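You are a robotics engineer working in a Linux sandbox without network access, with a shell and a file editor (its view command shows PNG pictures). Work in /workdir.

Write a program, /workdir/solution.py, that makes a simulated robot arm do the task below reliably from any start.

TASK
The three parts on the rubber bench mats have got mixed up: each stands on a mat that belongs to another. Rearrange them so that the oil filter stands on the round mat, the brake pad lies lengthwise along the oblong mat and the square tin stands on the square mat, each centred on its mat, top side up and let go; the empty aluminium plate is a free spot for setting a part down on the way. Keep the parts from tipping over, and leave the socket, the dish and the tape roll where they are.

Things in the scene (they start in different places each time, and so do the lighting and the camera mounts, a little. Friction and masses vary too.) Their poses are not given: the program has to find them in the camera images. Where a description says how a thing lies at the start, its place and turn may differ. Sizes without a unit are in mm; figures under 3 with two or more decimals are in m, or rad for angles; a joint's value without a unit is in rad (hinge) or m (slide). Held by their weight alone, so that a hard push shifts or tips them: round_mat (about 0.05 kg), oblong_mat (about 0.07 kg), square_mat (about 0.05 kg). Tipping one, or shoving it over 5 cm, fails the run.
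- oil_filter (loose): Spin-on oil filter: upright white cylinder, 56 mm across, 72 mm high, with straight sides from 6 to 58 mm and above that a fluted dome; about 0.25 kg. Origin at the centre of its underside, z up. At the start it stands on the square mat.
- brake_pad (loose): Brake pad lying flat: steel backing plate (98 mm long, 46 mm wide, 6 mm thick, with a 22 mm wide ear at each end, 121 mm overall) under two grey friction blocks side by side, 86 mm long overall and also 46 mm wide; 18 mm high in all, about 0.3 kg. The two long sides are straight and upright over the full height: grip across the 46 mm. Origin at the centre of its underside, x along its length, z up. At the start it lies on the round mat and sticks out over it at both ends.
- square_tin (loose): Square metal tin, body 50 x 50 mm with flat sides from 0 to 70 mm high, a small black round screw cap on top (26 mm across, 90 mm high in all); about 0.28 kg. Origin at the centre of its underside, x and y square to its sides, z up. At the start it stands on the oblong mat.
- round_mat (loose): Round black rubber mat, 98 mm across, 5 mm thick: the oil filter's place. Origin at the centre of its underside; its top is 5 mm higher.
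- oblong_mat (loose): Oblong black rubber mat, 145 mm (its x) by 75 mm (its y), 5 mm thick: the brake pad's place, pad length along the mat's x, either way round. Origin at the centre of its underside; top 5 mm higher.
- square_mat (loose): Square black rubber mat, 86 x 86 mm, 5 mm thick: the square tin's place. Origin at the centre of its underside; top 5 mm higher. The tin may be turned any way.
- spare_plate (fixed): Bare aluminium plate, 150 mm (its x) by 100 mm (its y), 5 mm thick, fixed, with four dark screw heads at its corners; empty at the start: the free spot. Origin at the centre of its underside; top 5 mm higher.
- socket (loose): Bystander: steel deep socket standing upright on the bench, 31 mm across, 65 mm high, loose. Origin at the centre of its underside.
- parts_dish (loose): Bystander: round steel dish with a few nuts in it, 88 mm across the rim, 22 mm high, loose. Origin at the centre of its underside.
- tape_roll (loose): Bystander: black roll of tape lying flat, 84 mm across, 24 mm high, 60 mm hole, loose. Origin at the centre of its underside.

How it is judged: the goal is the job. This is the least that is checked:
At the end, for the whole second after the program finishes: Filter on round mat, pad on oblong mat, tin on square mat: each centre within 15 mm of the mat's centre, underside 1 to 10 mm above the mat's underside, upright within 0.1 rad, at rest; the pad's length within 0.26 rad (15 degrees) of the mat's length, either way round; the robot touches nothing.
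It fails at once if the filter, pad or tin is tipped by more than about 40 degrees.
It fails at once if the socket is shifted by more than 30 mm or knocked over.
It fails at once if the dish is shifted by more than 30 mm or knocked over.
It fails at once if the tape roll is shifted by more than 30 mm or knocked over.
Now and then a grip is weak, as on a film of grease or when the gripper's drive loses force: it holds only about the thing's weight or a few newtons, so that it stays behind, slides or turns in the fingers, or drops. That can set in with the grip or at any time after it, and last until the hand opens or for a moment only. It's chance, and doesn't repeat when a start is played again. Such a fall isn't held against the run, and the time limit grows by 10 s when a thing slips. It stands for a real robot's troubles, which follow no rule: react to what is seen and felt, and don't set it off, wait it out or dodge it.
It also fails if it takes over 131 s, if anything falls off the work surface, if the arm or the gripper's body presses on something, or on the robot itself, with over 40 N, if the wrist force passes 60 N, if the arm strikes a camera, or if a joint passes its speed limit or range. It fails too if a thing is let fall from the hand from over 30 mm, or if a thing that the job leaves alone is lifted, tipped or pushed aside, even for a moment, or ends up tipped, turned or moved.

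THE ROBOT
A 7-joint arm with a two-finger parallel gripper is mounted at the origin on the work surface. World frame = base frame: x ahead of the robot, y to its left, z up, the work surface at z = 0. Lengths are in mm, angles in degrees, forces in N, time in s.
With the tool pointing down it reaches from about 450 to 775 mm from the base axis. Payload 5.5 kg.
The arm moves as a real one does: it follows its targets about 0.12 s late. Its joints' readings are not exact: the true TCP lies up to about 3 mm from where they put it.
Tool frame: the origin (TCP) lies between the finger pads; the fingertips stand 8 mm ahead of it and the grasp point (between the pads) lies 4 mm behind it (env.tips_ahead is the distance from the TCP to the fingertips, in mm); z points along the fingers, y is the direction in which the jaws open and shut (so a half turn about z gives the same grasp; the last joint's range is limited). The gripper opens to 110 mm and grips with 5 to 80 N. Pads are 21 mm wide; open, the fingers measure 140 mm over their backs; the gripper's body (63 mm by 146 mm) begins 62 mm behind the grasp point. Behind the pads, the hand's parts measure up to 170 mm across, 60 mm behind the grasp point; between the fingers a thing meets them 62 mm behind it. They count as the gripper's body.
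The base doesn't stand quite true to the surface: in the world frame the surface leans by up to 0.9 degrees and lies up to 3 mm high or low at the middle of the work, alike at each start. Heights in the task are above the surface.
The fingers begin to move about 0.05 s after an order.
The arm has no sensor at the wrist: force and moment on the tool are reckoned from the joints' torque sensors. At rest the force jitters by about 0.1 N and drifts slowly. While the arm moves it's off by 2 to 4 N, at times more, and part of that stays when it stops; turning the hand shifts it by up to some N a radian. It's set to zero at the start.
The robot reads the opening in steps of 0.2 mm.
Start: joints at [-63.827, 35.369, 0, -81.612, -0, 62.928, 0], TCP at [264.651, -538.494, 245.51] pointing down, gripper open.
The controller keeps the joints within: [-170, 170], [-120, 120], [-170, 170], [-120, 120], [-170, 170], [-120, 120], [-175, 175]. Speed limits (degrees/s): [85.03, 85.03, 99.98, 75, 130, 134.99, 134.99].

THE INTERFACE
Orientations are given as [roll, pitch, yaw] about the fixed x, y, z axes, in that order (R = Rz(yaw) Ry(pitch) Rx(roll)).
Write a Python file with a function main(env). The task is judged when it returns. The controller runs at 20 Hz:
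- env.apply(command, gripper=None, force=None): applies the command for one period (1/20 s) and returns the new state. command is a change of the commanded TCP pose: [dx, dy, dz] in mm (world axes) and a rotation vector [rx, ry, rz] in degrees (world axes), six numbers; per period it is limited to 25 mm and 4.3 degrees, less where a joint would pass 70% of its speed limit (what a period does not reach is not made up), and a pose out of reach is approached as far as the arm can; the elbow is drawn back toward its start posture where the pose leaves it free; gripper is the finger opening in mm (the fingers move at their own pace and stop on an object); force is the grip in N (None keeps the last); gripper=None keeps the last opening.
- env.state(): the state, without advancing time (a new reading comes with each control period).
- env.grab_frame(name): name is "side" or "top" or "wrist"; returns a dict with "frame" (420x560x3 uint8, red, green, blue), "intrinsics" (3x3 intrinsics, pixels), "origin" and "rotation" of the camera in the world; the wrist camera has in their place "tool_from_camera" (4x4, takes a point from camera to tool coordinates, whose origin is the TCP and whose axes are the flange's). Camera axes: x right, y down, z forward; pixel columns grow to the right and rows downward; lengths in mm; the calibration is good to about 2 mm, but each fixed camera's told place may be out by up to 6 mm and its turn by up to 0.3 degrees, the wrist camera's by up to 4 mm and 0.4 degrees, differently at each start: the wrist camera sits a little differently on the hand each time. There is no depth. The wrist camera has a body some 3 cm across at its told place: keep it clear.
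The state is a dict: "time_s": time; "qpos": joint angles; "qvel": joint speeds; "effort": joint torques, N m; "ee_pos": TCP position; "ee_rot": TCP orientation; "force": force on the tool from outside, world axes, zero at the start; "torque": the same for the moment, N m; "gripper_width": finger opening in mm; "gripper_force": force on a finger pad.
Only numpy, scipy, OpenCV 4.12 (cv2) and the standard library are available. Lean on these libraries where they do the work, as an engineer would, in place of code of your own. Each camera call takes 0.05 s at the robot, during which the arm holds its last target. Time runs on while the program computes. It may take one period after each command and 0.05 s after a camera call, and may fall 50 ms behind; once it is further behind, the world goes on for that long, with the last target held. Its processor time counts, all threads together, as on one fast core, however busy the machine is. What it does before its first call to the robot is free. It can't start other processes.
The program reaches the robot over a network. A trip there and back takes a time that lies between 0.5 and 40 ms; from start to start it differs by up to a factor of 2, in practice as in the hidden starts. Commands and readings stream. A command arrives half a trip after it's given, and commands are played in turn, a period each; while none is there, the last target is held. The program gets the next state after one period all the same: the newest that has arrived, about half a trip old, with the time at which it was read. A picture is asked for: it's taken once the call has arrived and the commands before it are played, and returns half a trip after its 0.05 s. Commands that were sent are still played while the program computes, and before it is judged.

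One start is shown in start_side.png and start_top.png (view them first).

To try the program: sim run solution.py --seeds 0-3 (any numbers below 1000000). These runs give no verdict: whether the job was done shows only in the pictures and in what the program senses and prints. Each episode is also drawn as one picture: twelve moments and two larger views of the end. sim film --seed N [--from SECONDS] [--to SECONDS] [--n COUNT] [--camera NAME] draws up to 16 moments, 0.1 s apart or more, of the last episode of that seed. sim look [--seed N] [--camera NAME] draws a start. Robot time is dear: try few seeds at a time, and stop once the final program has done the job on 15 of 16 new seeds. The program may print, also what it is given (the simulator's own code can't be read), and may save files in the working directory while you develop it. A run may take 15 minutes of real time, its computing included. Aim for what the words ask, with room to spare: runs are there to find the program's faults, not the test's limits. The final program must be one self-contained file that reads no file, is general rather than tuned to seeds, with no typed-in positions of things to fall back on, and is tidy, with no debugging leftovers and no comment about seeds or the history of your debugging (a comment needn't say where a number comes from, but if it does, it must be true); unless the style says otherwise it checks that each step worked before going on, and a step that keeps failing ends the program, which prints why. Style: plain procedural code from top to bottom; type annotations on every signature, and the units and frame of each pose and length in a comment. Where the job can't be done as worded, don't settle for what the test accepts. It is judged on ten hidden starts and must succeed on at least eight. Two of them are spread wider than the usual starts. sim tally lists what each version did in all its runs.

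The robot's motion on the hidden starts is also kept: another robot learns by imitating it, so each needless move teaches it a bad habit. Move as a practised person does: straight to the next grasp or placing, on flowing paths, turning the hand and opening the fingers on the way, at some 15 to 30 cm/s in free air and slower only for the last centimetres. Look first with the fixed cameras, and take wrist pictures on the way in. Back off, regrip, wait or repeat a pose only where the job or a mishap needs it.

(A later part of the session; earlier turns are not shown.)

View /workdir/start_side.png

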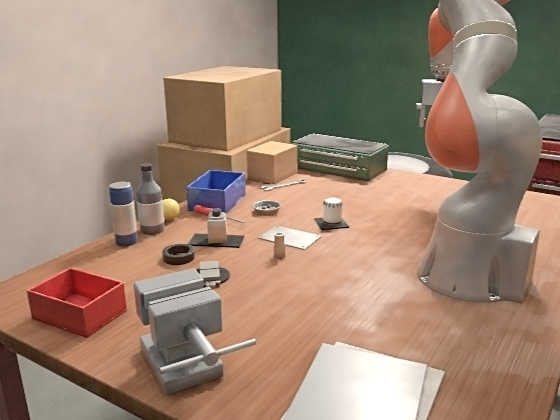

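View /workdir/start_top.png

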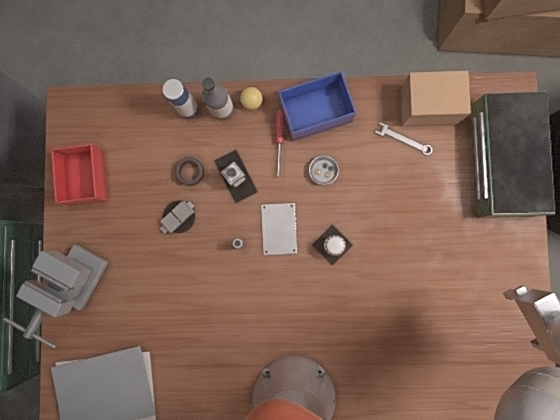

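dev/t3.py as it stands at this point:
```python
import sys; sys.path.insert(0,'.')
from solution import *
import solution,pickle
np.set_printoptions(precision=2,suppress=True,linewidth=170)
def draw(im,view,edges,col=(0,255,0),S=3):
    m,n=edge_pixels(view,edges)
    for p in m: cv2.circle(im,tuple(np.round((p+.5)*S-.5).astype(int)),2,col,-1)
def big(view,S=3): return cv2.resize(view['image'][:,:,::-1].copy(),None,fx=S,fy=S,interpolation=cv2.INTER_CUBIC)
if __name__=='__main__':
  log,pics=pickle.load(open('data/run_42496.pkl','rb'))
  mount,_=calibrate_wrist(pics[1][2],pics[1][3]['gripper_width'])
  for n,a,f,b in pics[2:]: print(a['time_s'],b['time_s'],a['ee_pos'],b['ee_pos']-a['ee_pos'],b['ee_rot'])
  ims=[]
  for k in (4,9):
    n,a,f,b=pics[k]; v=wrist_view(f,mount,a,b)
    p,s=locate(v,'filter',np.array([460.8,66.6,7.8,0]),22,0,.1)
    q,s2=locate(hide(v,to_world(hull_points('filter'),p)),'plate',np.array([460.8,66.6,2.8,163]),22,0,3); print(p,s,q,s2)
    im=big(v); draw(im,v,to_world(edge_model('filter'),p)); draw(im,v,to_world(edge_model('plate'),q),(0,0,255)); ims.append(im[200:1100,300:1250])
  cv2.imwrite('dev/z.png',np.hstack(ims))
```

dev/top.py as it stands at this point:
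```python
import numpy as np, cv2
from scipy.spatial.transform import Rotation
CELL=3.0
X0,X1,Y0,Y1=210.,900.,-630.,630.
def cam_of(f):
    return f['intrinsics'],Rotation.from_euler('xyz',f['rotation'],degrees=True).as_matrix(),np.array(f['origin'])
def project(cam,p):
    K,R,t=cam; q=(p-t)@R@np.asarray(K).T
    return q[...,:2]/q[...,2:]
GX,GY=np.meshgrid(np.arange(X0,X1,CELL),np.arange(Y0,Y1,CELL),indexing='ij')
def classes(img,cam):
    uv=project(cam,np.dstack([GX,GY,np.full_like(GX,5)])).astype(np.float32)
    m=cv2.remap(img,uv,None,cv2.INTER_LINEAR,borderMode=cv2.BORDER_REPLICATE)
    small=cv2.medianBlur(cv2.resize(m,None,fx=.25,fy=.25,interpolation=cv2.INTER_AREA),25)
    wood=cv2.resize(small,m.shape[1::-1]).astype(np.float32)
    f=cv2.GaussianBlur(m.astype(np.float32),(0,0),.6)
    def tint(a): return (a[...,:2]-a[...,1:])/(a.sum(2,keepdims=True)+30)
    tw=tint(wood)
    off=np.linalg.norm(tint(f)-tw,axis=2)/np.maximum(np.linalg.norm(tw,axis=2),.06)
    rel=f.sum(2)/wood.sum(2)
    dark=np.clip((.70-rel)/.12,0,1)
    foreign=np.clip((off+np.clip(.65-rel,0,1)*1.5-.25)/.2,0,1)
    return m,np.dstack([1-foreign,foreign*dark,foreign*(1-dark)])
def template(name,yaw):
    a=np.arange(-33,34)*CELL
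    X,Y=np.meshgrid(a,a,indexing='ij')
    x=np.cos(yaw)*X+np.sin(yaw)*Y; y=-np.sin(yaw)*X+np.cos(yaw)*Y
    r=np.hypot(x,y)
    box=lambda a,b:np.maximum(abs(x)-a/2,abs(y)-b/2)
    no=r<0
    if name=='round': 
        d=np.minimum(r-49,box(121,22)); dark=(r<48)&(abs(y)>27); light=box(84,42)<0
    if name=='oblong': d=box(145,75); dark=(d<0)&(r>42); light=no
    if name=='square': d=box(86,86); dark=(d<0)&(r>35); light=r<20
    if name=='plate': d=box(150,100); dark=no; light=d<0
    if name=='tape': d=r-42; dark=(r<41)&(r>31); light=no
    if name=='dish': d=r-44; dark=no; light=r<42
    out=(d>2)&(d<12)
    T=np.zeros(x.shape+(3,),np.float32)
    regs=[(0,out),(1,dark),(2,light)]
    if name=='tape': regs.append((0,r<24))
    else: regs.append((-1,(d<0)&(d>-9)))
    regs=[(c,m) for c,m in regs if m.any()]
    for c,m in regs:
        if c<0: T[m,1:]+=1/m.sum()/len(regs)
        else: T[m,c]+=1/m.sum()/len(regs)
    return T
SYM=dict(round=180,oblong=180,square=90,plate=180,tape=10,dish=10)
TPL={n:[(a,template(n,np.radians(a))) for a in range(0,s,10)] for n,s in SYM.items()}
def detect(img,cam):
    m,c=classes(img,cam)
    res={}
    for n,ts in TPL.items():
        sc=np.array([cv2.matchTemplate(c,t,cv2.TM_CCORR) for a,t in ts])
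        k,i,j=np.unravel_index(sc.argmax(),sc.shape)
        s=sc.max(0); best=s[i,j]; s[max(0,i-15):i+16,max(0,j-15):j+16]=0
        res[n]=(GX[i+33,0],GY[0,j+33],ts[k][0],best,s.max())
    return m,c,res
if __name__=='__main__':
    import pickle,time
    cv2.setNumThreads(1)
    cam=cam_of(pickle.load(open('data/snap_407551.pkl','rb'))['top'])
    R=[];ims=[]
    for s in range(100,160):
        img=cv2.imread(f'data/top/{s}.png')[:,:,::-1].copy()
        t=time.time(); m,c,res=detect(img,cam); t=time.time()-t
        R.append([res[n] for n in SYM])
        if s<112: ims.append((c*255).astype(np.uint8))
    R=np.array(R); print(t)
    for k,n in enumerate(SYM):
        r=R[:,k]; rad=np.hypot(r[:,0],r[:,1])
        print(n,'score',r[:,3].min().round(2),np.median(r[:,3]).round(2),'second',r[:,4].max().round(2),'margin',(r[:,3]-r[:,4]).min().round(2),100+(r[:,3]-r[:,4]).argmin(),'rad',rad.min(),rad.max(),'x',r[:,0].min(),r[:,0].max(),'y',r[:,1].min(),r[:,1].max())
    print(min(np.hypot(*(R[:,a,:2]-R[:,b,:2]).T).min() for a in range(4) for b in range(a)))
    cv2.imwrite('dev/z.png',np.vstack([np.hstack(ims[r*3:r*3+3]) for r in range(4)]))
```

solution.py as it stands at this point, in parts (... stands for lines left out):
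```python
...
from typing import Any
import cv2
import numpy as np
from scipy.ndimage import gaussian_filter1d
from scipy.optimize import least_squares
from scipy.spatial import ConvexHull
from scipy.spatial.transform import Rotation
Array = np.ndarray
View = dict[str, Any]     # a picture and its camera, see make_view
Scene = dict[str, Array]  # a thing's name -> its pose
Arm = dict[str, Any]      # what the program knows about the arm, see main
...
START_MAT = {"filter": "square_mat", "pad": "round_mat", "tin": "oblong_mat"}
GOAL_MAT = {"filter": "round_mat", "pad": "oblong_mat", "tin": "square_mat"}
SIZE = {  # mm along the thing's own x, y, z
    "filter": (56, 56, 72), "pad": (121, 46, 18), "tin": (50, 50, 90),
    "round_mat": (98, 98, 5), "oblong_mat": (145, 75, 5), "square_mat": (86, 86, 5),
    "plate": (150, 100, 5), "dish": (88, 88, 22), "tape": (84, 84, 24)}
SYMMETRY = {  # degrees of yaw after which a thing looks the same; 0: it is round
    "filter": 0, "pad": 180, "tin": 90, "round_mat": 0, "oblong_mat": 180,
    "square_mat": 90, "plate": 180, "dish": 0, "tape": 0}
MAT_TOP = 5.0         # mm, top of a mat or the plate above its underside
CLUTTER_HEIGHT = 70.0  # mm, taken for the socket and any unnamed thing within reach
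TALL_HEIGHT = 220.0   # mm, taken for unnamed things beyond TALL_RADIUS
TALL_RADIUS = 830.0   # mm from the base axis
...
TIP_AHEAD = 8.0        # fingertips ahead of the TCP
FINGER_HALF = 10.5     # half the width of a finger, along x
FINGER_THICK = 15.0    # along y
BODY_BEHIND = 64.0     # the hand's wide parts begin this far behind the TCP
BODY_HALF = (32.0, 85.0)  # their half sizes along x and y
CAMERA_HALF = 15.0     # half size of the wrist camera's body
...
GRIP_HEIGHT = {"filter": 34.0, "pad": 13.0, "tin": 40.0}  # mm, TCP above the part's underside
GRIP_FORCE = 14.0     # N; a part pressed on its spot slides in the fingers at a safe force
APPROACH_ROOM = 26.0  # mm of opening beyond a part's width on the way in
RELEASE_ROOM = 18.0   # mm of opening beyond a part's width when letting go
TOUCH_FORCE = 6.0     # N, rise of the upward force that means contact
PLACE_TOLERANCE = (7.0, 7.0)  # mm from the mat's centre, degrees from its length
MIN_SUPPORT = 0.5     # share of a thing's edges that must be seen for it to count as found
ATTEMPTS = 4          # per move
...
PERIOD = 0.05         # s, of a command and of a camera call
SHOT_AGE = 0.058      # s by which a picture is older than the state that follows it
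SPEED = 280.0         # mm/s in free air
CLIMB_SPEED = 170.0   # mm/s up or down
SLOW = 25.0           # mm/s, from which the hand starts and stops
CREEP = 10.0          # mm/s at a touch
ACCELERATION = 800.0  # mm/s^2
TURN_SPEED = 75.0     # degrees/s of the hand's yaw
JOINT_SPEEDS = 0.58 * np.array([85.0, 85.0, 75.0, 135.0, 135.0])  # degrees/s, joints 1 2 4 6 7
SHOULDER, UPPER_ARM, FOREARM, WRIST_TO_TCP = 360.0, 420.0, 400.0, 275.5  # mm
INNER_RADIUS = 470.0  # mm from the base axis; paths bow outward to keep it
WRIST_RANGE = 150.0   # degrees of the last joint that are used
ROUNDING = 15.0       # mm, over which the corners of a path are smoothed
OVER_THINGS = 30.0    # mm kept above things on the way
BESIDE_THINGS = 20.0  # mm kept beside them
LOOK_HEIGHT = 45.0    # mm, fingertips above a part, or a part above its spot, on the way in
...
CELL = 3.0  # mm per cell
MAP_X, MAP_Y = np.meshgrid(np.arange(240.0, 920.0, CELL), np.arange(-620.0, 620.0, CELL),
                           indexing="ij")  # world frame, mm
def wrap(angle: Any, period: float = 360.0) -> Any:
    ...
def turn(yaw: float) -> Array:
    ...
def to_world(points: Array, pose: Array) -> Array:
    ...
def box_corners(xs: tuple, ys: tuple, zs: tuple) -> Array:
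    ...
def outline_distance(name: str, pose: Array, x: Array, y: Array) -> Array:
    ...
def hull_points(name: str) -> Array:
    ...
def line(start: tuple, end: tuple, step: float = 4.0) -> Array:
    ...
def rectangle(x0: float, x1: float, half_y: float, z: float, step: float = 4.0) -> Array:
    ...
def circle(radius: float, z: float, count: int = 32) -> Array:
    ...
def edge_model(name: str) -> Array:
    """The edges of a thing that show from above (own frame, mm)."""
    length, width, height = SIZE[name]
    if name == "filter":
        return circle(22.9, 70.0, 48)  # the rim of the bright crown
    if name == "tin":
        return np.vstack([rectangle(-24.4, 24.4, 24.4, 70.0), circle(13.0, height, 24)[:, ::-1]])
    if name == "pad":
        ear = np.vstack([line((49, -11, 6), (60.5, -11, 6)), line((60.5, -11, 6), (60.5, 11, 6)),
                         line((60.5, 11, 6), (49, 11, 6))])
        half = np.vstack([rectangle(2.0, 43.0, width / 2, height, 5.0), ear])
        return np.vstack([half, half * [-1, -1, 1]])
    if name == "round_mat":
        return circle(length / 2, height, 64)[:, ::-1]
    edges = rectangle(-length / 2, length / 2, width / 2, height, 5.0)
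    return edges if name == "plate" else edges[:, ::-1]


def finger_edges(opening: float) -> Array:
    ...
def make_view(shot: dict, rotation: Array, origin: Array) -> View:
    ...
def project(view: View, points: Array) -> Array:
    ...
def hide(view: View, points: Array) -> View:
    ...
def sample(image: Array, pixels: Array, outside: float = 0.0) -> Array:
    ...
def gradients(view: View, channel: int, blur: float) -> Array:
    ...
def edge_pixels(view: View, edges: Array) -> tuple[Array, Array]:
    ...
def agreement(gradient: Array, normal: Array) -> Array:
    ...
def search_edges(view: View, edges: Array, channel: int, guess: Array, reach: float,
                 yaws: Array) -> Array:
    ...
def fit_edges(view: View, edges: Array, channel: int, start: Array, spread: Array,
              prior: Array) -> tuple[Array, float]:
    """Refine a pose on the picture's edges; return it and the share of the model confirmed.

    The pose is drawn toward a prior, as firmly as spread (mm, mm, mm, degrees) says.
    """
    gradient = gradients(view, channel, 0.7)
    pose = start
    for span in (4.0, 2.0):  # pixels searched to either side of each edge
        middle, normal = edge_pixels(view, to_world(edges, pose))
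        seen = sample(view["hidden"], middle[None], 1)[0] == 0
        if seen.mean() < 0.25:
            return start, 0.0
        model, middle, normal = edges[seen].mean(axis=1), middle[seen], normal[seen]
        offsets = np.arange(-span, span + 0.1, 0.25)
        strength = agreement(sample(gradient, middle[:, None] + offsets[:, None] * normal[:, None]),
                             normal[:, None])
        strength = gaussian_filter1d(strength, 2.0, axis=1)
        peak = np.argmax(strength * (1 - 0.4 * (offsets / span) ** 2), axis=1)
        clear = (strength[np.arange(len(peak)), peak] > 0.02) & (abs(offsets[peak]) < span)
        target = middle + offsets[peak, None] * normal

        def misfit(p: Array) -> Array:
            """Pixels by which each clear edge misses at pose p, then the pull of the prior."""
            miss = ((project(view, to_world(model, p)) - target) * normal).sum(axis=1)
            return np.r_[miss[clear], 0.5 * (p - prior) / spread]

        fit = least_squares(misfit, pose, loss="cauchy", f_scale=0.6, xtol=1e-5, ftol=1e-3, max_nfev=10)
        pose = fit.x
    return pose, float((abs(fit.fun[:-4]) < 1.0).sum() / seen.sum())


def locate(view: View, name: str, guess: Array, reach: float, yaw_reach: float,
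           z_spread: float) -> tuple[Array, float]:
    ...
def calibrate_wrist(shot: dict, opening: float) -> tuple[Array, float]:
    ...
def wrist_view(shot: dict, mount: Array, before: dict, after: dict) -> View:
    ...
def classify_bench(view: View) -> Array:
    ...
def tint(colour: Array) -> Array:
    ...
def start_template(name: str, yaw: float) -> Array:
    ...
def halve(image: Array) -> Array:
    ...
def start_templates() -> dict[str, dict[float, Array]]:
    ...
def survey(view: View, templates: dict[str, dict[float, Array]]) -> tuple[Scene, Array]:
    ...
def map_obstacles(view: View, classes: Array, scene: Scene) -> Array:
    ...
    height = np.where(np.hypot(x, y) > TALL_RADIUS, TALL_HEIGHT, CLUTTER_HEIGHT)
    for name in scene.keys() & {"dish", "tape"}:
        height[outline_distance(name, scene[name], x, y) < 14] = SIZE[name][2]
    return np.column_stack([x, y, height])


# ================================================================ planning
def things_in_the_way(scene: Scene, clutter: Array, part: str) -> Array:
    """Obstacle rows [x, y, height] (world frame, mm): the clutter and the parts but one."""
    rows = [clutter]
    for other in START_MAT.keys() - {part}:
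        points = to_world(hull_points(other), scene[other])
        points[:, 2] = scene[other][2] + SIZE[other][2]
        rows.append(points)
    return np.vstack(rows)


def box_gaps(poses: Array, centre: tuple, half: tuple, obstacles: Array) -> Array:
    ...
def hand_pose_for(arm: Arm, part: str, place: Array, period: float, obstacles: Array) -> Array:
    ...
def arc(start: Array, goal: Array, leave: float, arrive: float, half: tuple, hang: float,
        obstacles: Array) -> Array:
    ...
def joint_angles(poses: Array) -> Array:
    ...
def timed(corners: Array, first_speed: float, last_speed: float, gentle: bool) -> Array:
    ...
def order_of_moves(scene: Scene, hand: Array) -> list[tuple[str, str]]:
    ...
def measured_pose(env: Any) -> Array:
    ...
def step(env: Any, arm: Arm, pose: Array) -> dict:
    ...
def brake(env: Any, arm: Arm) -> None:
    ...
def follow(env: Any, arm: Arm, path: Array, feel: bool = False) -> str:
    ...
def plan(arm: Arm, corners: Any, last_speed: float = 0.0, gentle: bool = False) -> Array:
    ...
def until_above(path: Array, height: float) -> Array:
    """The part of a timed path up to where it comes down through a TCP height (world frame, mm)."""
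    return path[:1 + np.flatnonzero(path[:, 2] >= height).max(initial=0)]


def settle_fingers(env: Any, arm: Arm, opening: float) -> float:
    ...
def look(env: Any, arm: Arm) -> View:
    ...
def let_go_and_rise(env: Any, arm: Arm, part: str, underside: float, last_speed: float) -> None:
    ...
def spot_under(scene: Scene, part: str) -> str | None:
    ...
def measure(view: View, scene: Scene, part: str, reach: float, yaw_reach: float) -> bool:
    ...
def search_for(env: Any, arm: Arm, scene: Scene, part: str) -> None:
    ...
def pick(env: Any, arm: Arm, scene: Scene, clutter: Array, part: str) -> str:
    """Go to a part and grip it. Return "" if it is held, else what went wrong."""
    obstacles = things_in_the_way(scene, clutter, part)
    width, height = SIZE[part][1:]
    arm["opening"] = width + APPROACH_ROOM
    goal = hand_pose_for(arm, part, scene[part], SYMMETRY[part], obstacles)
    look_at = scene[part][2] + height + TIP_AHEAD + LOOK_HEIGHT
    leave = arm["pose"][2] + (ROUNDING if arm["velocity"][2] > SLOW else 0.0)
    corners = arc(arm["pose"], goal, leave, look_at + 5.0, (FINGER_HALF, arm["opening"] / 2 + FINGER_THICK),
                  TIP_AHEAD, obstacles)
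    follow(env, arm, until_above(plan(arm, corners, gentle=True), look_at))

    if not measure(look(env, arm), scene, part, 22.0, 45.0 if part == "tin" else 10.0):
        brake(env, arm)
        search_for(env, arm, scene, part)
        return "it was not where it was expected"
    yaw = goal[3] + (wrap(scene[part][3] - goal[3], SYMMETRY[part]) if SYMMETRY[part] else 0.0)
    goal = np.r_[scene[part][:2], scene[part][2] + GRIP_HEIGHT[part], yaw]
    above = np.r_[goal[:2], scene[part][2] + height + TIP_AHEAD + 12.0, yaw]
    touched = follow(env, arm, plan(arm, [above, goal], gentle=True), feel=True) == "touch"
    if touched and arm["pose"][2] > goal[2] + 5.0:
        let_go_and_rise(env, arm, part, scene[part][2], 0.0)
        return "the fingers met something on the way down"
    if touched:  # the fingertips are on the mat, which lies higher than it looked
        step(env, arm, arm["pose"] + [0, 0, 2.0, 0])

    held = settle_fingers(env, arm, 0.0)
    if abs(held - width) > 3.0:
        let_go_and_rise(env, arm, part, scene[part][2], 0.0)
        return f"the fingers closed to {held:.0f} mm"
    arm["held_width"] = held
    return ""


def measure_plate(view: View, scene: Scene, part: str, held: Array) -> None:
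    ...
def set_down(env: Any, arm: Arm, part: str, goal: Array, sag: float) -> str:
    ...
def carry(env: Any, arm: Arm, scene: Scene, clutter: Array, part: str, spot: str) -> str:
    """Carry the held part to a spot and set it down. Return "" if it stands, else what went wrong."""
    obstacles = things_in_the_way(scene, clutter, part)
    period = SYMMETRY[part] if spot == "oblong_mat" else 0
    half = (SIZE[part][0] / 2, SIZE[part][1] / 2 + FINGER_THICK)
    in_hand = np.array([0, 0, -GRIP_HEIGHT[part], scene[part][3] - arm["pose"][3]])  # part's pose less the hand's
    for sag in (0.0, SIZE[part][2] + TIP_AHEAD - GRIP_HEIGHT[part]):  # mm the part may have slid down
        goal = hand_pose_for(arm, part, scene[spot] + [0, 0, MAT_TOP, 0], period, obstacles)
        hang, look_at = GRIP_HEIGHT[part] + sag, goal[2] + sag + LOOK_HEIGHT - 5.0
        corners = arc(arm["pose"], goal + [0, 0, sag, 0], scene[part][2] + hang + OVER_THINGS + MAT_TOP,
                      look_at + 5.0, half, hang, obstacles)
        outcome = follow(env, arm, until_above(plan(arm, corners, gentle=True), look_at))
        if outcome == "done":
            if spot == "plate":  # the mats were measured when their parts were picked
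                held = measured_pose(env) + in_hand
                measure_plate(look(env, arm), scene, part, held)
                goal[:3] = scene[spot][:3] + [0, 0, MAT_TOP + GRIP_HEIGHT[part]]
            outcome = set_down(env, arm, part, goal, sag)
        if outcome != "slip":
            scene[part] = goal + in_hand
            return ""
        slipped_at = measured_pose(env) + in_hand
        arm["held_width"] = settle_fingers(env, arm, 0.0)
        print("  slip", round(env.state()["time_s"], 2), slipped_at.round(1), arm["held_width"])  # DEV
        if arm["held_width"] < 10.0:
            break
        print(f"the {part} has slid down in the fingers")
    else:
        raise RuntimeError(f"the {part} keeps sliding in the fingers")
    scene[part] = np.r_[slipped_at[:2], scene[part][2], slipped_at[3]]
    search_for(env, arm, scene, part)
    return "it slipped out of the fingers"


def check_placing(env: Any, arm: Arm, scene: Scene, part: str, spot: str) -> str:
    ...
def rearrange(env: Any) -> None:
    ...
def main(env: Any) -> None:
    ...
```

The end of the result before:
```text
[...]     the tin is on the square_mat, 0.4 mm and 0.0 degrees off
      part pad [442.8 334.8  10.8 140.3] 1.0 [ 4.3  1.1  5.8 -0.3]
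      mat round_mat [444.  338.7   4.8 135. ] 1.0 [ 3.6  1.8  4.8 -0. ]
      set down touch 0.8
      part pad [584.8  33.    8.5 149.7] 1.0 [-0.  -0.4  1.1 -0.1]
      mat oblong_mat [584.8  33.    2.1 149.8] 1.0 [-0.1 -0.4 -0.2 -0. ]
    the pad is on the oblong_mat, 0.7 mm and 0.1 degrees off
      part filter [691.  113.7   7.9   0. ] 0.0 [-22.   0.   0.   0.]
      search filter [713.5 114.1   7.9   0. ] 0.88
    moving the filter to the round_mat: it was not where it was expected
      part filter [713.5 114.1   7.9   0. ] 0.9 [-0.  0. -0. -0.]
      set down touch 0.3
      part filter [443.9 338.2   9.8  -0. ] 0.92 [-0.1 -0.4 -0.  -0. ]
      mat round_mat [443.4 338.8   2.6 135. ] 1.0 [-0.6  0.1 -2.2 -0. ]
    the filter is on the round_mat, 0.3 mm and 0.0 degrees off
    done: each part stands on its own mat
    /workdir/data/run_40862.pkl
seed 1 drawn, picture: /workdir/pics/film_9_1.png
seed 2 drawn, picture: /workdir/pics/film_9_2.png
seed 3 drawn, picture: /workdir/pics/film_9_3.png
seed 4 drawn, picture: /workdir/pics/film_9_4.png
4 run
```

```bash
cd /workdir; cat > dev/t5.py <<'E'
import sys; sys.path.insert(0,'dev')
from t3 import *
cases={'40755':[(5,[509.1,-26.6,8.1,118.5]),(6,[671.5,42.7,7,118.8])],'41900':[(5,[459.6,45.1,7.3,105.8]),(6,[443.3,-170.9,6.2,105.3])],
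'43203':[(5,[457.5,6.8,7,165.3]),(6,[479.3,-145.3,6.5,165.4])],'40862':[(5,[583.6,31.4,7.4,151.7]),(6,[654.4,-268.9,4.8,151.6])],'42496':[(5,[439.6,389,10.2,33.7]),(6,[602.6,-338.8,6.1,33.6])]}
ims=[]
for f,cs in cases.items():
  log,pics=pickle.load(open(f'data/run_{f}.pkl','rb'))
  mount,_=calibrate_wrist(pics[1][2],pics[1][3]['gripper_width'])
  for k,g in cs:
    n,a,fr,b=pics[k]; v=wrist_view(fr,mount,a,b)
    p,s=locate(v,'tin',np.array(g,float),22,45,.1); print(p,s)
    im=big(v); draw(im,v,to_world(edge_model('tin'),p))
    c=(project(v,p[:3]+[0,0,70])*3).astype(int); ims.append(im[c[1]-200:c[1]+180,c[0]-190:c[0]+190])
cv2.imwrite('dev/z.png',np.vstack([np.hstack(ims[0::2]),np.hstack(ims[1::2])]))
E
python3 dev/t5.py
```

View /workdir/dev/z.png

```text
[509.21 -28.38   8.03 118.66] 0.6388888888888888
[671.39  42.68   6.98 118.95] 0.5972222222222222
[460.51  45.48   7.33 106.48] 0.8095238095238095
[ 443.04 -170.83    6.19  104.41] 0.6111111111111112
[458.25   6.71   7.   164.98] 0.8028169014084507
[ 479.21 -145.37    6.51  166.23] 0.6666666666666666
[584.59  31.13   7.43 153.45] 0.8805970149253731
[ 653.29 -268.25    2.8   151.16] 0.7916666666666666
[440.22 387.34  10.2   32.85] 0.7916666666666666
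[ 602.56 -338.79    6.05   33.51] 0.7222222222222222
```

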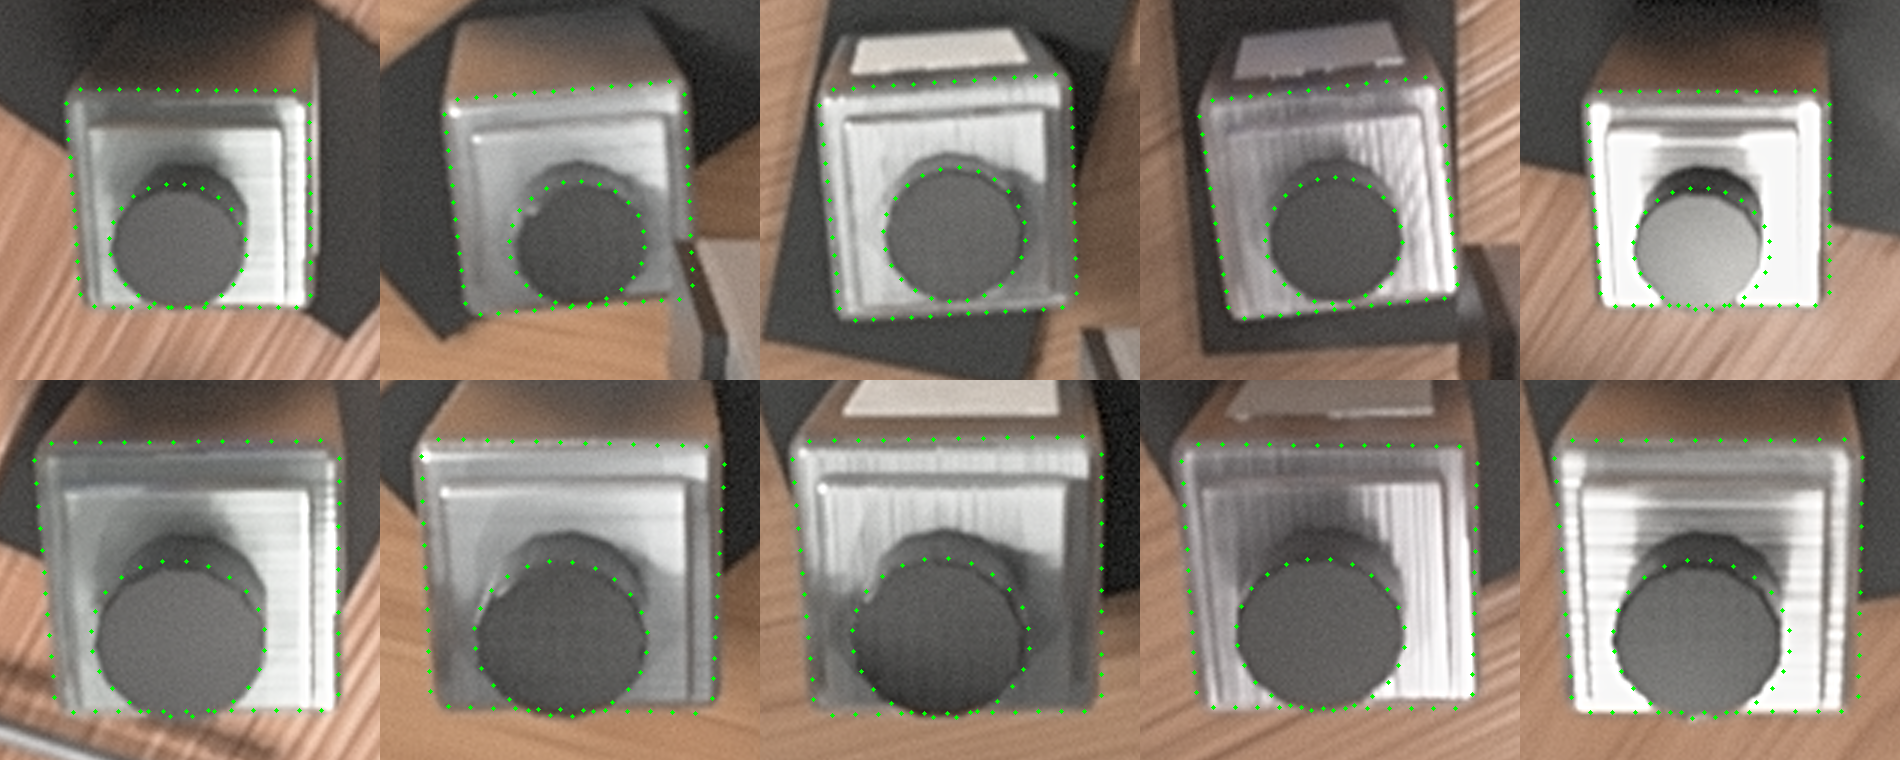

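```bash
cd /workdir; python3 - <<'E'
s=open('solution.py').read()
def rep(a,b):
    global s
    assert s.count(a)==1,(a,s.count(a)); s=s.replace(a,b)
rep('''    pose = start
    for span in (4.0, 2.0):  # pixels searched to either side of each edge''','''    close = max(1.0, 0.7 * view["focal"] / np.linalg.norm(to_world(edges, start).mean(axis=(0, 1)) - view["origin"]))  # pixels
    pose = start
    for span in (3.5 * close, 2.0 * close):  # pixels searched to either side of each edge''')
rep("np.arange(-span, span + 0.1, 0.25)","np.linspace(-span, span, 33)")
rep("gaussian_filter1d(strength, 2.0, axis=1)","gaussian_filter1d(strength, 8.0 / span, axis=1)")
rep("f_scale=0.6,","f_scale=0.6 * close,")
rep("abs(fit.fun[:-4]) < 1.0","abs(fit.fun[:-4]) < close")
open('solution.py','w').write(s)
E
cat > dev/t6.py <<'E'
import sys; sys.path.insert(0,'dev')
from t3 import *
cases={'40755':[(5,[509.1,-26.6,8.1,118.5]),(6,[671.5,42.7,7,118.8])],'41900':[(5,[459.6,45.1,7.3,105.8]),(6,[443.3,-170.9,6.2,105.3])],
'43203':[(5,[457.5,6.8,7,165.3]),(6,[479.3,-145.3,6.5,165.4])],'40862':[(5,[583.6,31.4,7.4,151.7]),(6,[654.4,-268.9,4.8,151.6])],'42496':[(5,[439.6,389,10.2,33.7]),(6,[602.6,-338.8,6.1,33.6])]}
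V=[]
for f,cs in cases.items():
  log,pics=pickle.load(open(f'data/run_{f}.pkl','rb'))
  mount,_=calibrate_wrist(pics[1][2],pics[1][3]['gripper_width'])
  for k,g in cs:
    n,a,fr,b=pics[k]; V.append((wrist_view(fr,mount,a,b),np.array(g,float)))
res=[]
for h in (24,24.5,25):
 for z in (68,70):
  for h2 in (19.5,20,20.5):
   for z2 in (74,75,76,78):
    e=np.vstack([rectangle(-h,h,h,z),rectangle(-h2,h2,h2,z2),circle(13,90,24)[:,::-1]])
    ss=[]
    for v,g in V:
        c=search_edges(v,e,2,g,4,g[3:]); p,s=fit_edges(v,e,2,c,np.array([10,10,.1,10]),c); ss.append(s)
    res.append((np.mean(ss).round(3),np.min(ss).round(2),h,z,h2,z2))
for r in sorted(res)[-8:]: print(*r)
print([round(locate(v,'tin',g,22,45,.1)[1],2) for v,g in V])
E
python3 dev/t6.py
```

```text
0.723 0.56 24.5 70 19.5 75
0.725 0.55 25 68 19.5 74
0.727 0.64 24 70 19.5 76
0.729 0.64 24.5 68 19.5 76
0.729 0.67 24 70 19.5 74
0.742 0.65 25 68 19.5 75
0.751 0.69 25 68 19.5 76
0.754 0.66 24.5 70 19.5 76
[0.6, 0.69, 0.86, 0.67, 0.8, 0.68, 0.93, 0.88, 0.79, 0.72]
```

```bash
cd /workdir; python3 - <<'E'
s=open('solution.py').read()
def rep(a,b):
    global s
    assert s.count(a)==1,(a,s.count(a)); s=s.replace(a,b)
rep('''        return np.vstack([rectangle(-24.4, 24.4, 24.4, 70.0), circle(13.0, height, 24)[:, ::-1]])''',
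'''        shoulder, lid = rectangle(-24.5, 24.5, 24.5, 70.0), rectangle(-19.5, 19.5, 19.5, 76.0, 6.0)
        return np.vstack([shoulder, lid, circle(13.0, height, 32)[:, ::-1]])''')
rep('''    """The part of a timed path up to where it comes down through a TCP height (world frame, mm)."""
    return path[:1 + np.flatnonzero(path[:, 2] >= height).max(initial=0)]''',
'''    """A timed path up to where the TCP is nearly over its end, at or below a height (world frame, mm)."""
    over = (np.hypot(*(path[:, :2] - path[-1, :2]).T) < 12.0) & (path[:, 2] <= height)
    return path[:1 + np.argmax(over)]''')
rep('''def things_in_the_way(scene: Scene, clutter: Array, part: str) -> Array:
    """Obstacle rows [x, y, height] (world frame, mm): the clutter and the parts but one."""''',
'''def things_in_the_way(scene: Scene, clutter: Array, part: str | None) -> Array:
    """Obstacle rows [x, y, height] (world frame, mm): the clutter and all parts but the one named."""''')
rep('''    obstacles = things_in_the_way(scene, clutter, part)
    width, height = SIZE[part][1:]''','''    width, height = SIZE[part][1:]''')
rep("scene[part], SYMMETRY[part], obstacles)","scene[part], SYMMETRY[part], things_in_the_way(scene, clutter, part))")
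rep("                  TIP_AHEAD, obstacles)","                  TIP_AHEAD, things_in_the_way(scene, clutter, None))")
open('solution.py','w').write(s)
E
cat > dev/t7.py <<'E'
import sys,time; sys.path.insert(0,'dev')
from t3 import *
import glob
cv2.setNumThreads(1)
top=pickle.load(open('data/snap_407551.pkl','rb'))['top']; T=start_templates()
R=Rotation.from_euler('xyz',top['rotation'],degrees=True).as_matrix()
_loc=solution.locate; sup={}
def loc(v,n,*a):
    r=_loc(v,n,*a); sup.setdefault(n,[]).append(r[1]); return r
solution.locate=loc
ims=[];out=[]
for fn in sorted(glob.glob('data/top/*.png')):
    v=make_view({**top,'frame':cv2.imread(fn)[:,:,::-1].copy()},R,top['origin'])
    sc,cl=survey(v,T); out.append((fn,sc,cl))
    im=big(v,2)
    for n in sc:
        if n not in('dish','tape'):
            for p in edge_pixels(v,to_world(edge_model(n),sc[n]))[0]: im[int(p[1]*2+1),int(p[0]*2+1)]=(0,255,0)
    for p,h in zip(project(v,np.c_[cl[:,:2],np.full(len(cl),5)]),cl[:,2]):
        cv2.circle(im,(int(p[0]*2),int(p[1]*2)),1,(0,0,255) if h==70 else (255,255,0) if h<70 else (255,0,255),-1)
    ims.append(cv2.resize(im[200:600,220:880],None,fx=.6,fy=.6,interpolation=cv2.INTER_AREA))
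    off=max(np.hypot(*(sc[p]-sc[m])[:2]) for p,m in START_MAT.items())
    if off>9 or len(sc)<9: print(fn,off,list(sc))
pickle.dump(out,open('data/scenes.pkl','wb'))
for n,s in sup.items(): print(n,np.sort(s)[:4],np.argmin(s))
for k in range(2): cv2.imwrite(f'dev/m{k}.png',np.vstack([np.hstack(ims[k*30+r*5:k*30+r*5+5]) for r in range(6)]))
from collections import Counter
print(Counter(order_of_moves(sc,np.array([264,-538,245,116.]))[0][0] for _,sc,_ in out))
E
python3 dev/t7.py
```

View /workdir/dev/m0.png

View /workdir/dev/m1.png

```text
data/top/116.png 15.747495487266729 ['plate', 'dish', 'oblong_mat', 'round_mat', 'square_mat', 'tape', 'filter', 'pad', 'tin']
data/top/129.png 11.03472206452195 ['plate', 'dish', 'oblong_mat', 'round_mat', 'square_mat', 'tape', 'filter', 'pad', 'tin']
data/top/133.png 9.087818906856185 ['plate', 'dish', 'oblong_mat', 'round_mat', 'square_mat', 'tape', 'filter', 'pad', 'tin']
data/top/135.png 16.141784566470925 ['plate', 'dish', 'oblong_mat', 'round_mat', 'square_mat', 'tape', 'filter', 'pad', 'tin']
data/top/153.png 9.114674240503883 ['plate', 'dish', 'oblong_mat', 'round_mat', 'square_mat', 'tape', 'filter', 'pad', 'tin']
plate [0.87 0.96 0.96 0.97] 43
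filter [0.42 0.48 0.5  0.56] 41
square_mat [1. 1. 1. 1.] 0
pad [0.81 0.81 0.83 0.84] 47
round_mat [0.97 0.97 0.97 1.  ] 46
tin [0.39 0.69 0.69 0.7 ] 16
oblong_mat [0.8  0.99 0.99 0.99] 16
Counter({'pad': 22, 'tin': 21, 'filter': 17})
```

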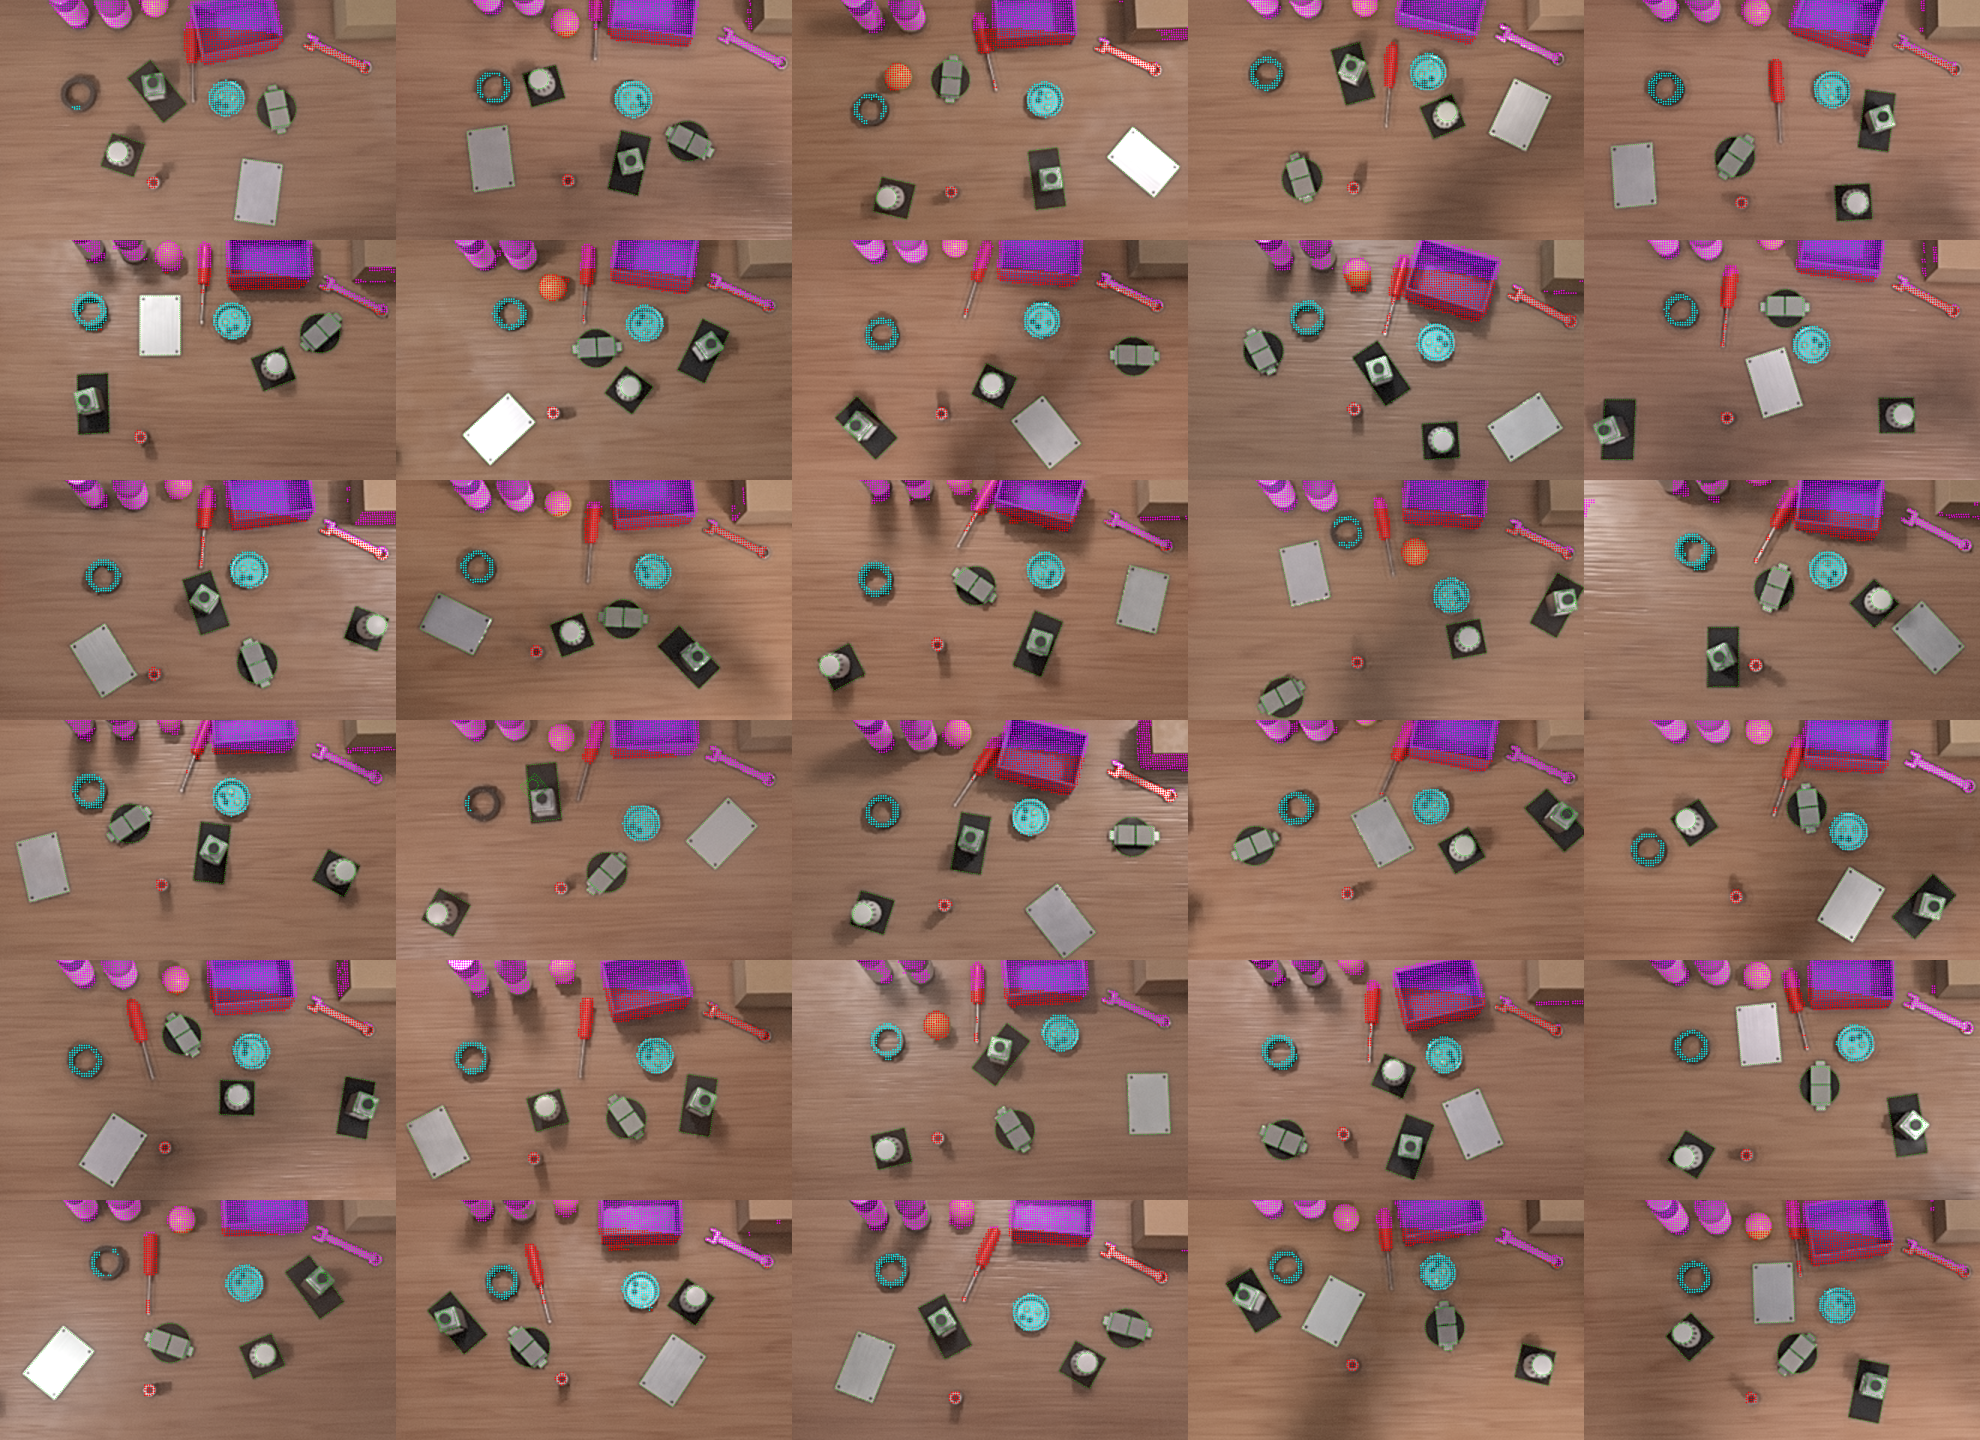

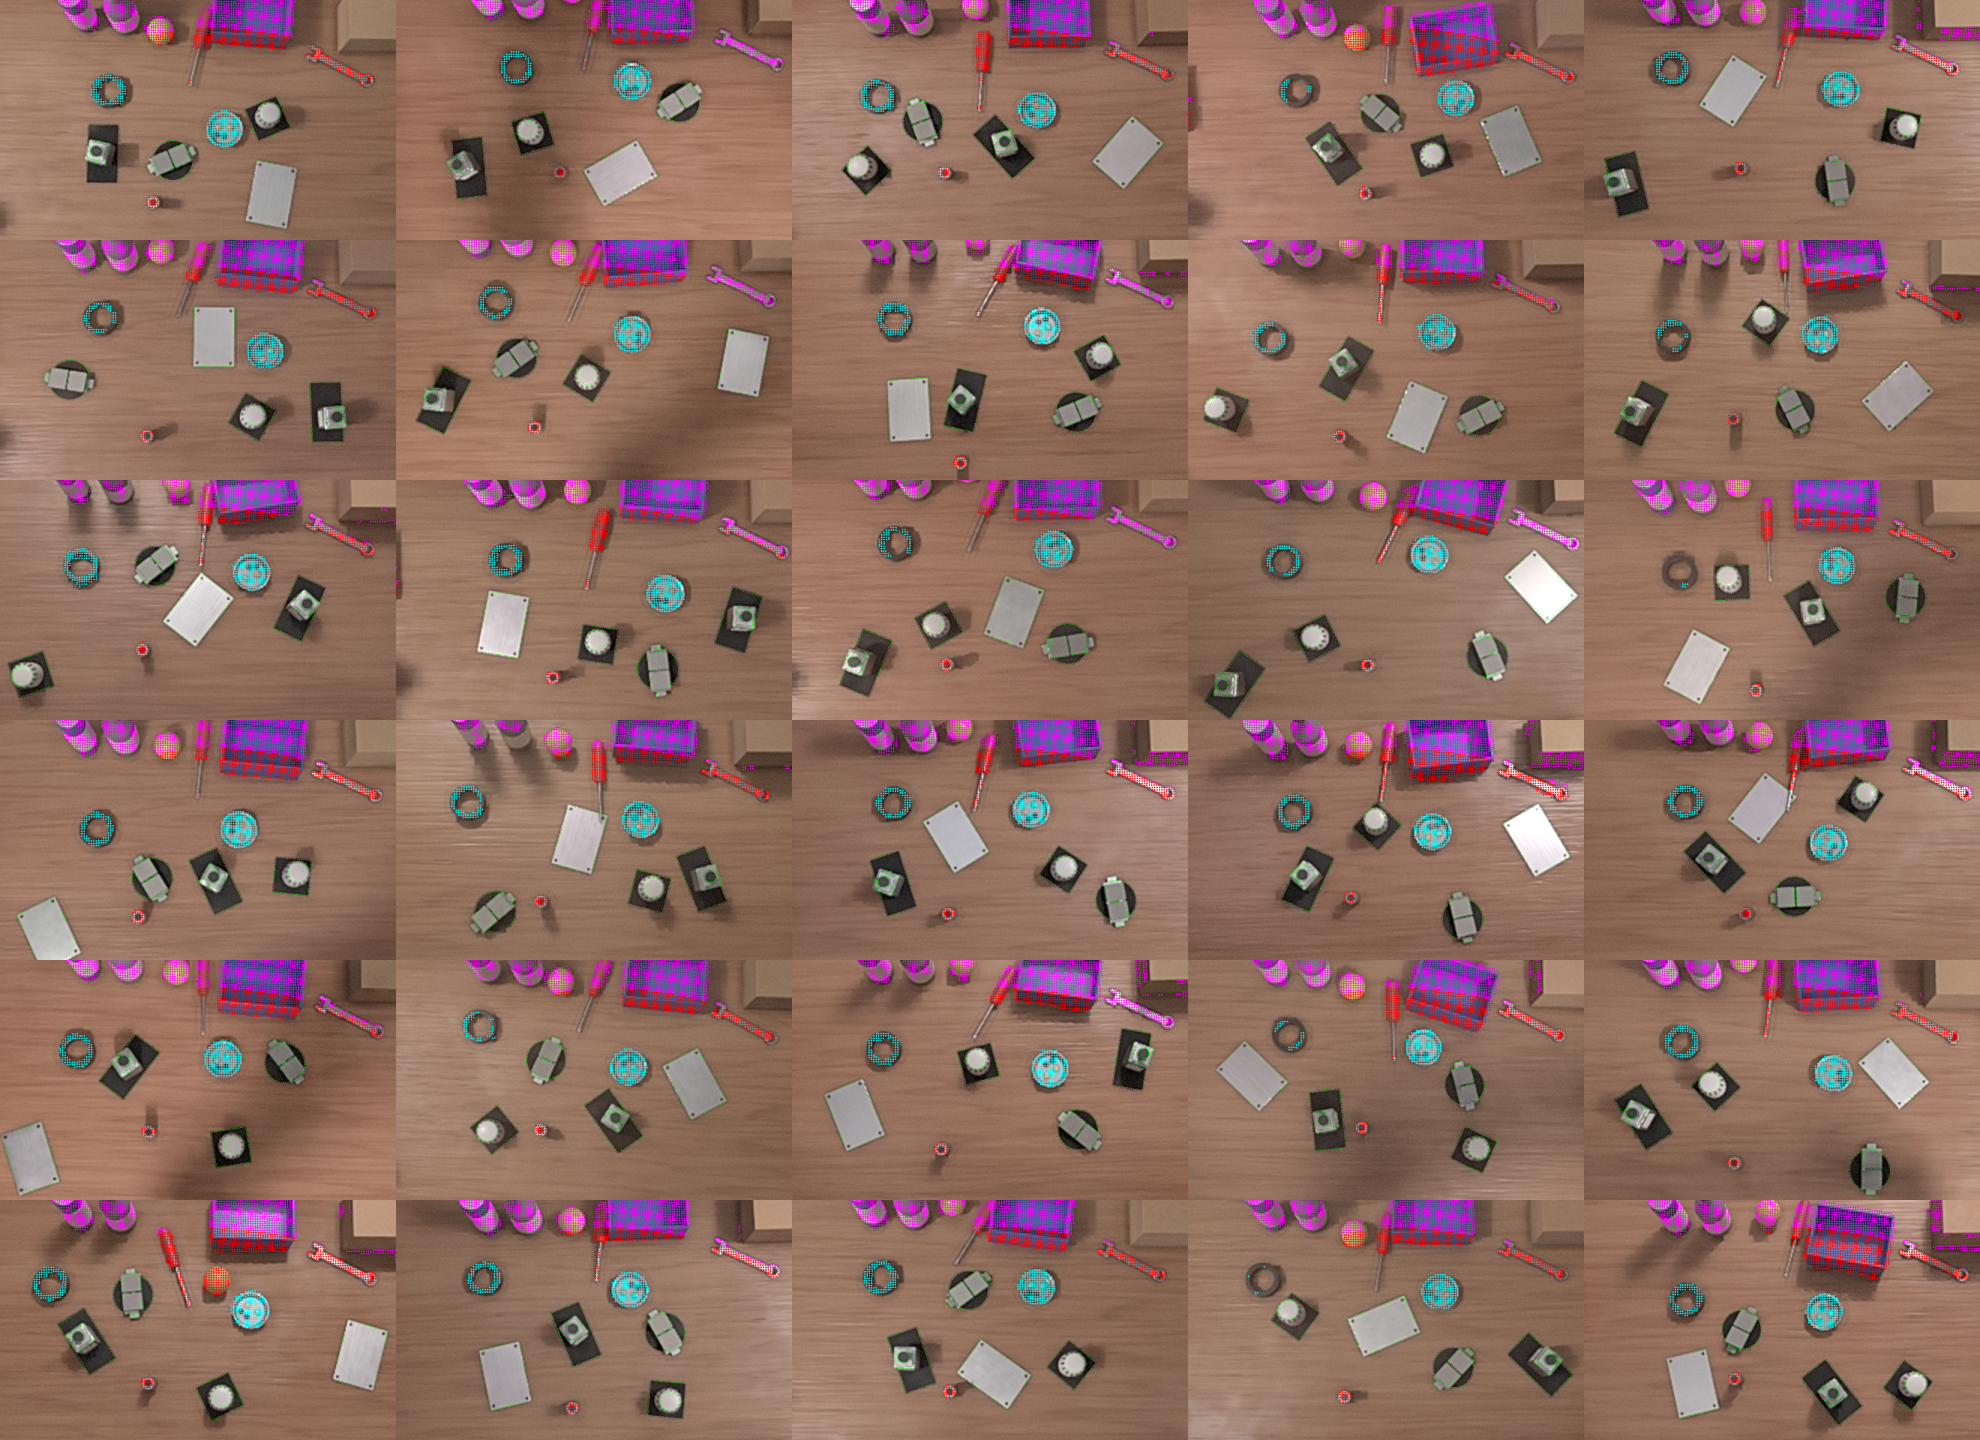

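```bash
cd /workdir; python3 dev/plot.py data/run_41900.pkl 14.7 16.6; sim film --seed 2 --from 14.9 --to 16.4 --n 12 --camera wrist
```

```text
14.72 [630.5 142.4  21.9] [-0.1 -0.1  4. ] [-0.2  1.3 -1.2] 72.0 72.1 0.0
14.78 [630.5 142.4  20.6] [-0.1 -0.   3.2] [-1.2  2.7 -0.8] 72.0 72.1 0.0
14.82 [630.5 142.4  20.6] [-0.1 -0.   1.7] [-1.5  1.1 -0.9] 0.0 72.1 0.0
14.88 [630.5 142.4  20.6] [-0.1 -0.   0.7] [-1.3  1.5 -0.2] 0.0 62.9 0.0
14.92 [630.5 142.4  20.6] [-0.1 -0.   0.3] [-1.6  2.  -0.3] 0.0 46.0 0.9
14.98 [630.5 142.4  20.6] [-0.1 -0.   0.2] [-3.8  0.9  7.1] 0.0 46.0 14.0
15.02 [630.4 142.4  21.9] [-0. -0. -1.] [-3.3  1.3  3.9] 0.0 46.0 14.0
15.08 [630.4 142.4  23.9] [-0.1 -0.  -2.8] [-1.3  2.3 -4.9] 0.0 46.0 14.0
15.12 [630.3 142.3  28.1] [-0.1  0.  -5.9] [-2.2  1.7 -5.4] 0.0 46.0 14.0
15.18 [630.  142.1  34.3] [ 0.1  0.1 -9.7] [-1.2  0.7 -5.3] 0.0 46.0 14.0
15.22 [629.  141.6  41.9] [  0.9   0.6 -13.3] [-0.   1.9 -5.4] 0.0 45.7 14.0
15.28 [627.  140.4  47.7] [  2.4   1.5 -13.4] [ 0.1  2.  -5.5] 0.0 45.5 13.9
15.32 [624.  138.7  51.7] [  4.4   2.7 -11.1] [0.2 3.3 1. ] 0.0 19.1 0.0
15.38 [622.5 137.8  53.6] [ 4.2  2.5 -7.6] [0.1 2.4 1.8] 0.0 6.8 0.0
15.42 [621.8 137.4  54.6] [ 3.1  1.7 -4.6] [-0.2  1.9  1.8] 0.0 2.4 0.0
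15.48 [621.4 137.2  55.1] [ 2.   1.  -2.6] [-1.9  2.3  2.9] 0.0 0.7 0.0
15.52 [621.4 137.2  55.1] [ 1.   0.5 -1.1] [-1.7  2.7  1. ] 0.0 0.5 0.0
15.58 [621.4 137.2  55.1] [ 0.5  0.2 -0.4] [-2.1  2.7  0.8] 0.0 0.5 0.0
15.62 [621.4 137.2  55.1] [ 0.2  0.1 -0.1] [-1.6  2.7  0.4] 0.0 0.5 0.0
15.68 [621.4 137.2  56.3] [ 0.1  0.  -1.2] [-1.   2.7 -0.2] 72.0 0.5 0.0
15.72 [621.4 137.2  57.7] [-0.   0.  -2.2] [-1.4  2.  -0.6] 72.0 9.7 0.0
15.78 [621.4 137.2  61.2] [-0.  -0.  -4.7] [-1.3  2.4 -1.7] 72.0 26.4 0.0
15.82 [621.4 137.2  66.4] [-0.1 -0.  -8. ] [-1.6  3.5 -2.3] 72.0 46.0 0.0
15.88 [621.4 137.2  73.4] [ -0.2  -0.  -11.5] [-1.1  3.1 -1.7] 72.0 62.4 0.0
15.92 [621.4 137.2  81.3] [ -0.2  -0.  -14.4] [-1.6  2.7 -1.4] 72.0 68.7 0.0
15.98 [621.5 137.2  89.2] [ -0.2  -0.1 -15.9] [-0.7  1.7 -0.7] 72.0 70.9 0.0
16.02 [621.9 137.4  96.5] [ -0.4  -0.2 -15.9] [-1.5  2.  -0.3] 72.0 71.6 0.0
16.08 [622.4 137.7 102. ] [ -0.7  -0.4 -13.9] [-1.4  2.   0.2] 72.0 71.9 0.0
16.12 [622.9 138.  105.7] [ -0.8  -0.5 -10.9] [-1.   1.9  0.4] 72.0 71.9 0.0
16.18 [623.2 138.1 107.5] [-0.6 -0.4 -7.3] [0.5 2.  1.7] 72.0 71.9 0.0
16.23 [623.4 138.2 108.6] [-0.4 -0.3 -4.6] [0.  0.5 0.8] 72.0 71.9 0.0
16.56 [623.7 138.3 107.5] [-0.3 -0.1  1.1] [-0.2  1.9 -0.9] 72.0 72.1 0.0
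picture: /workdir/pics/part_0_2.png
```

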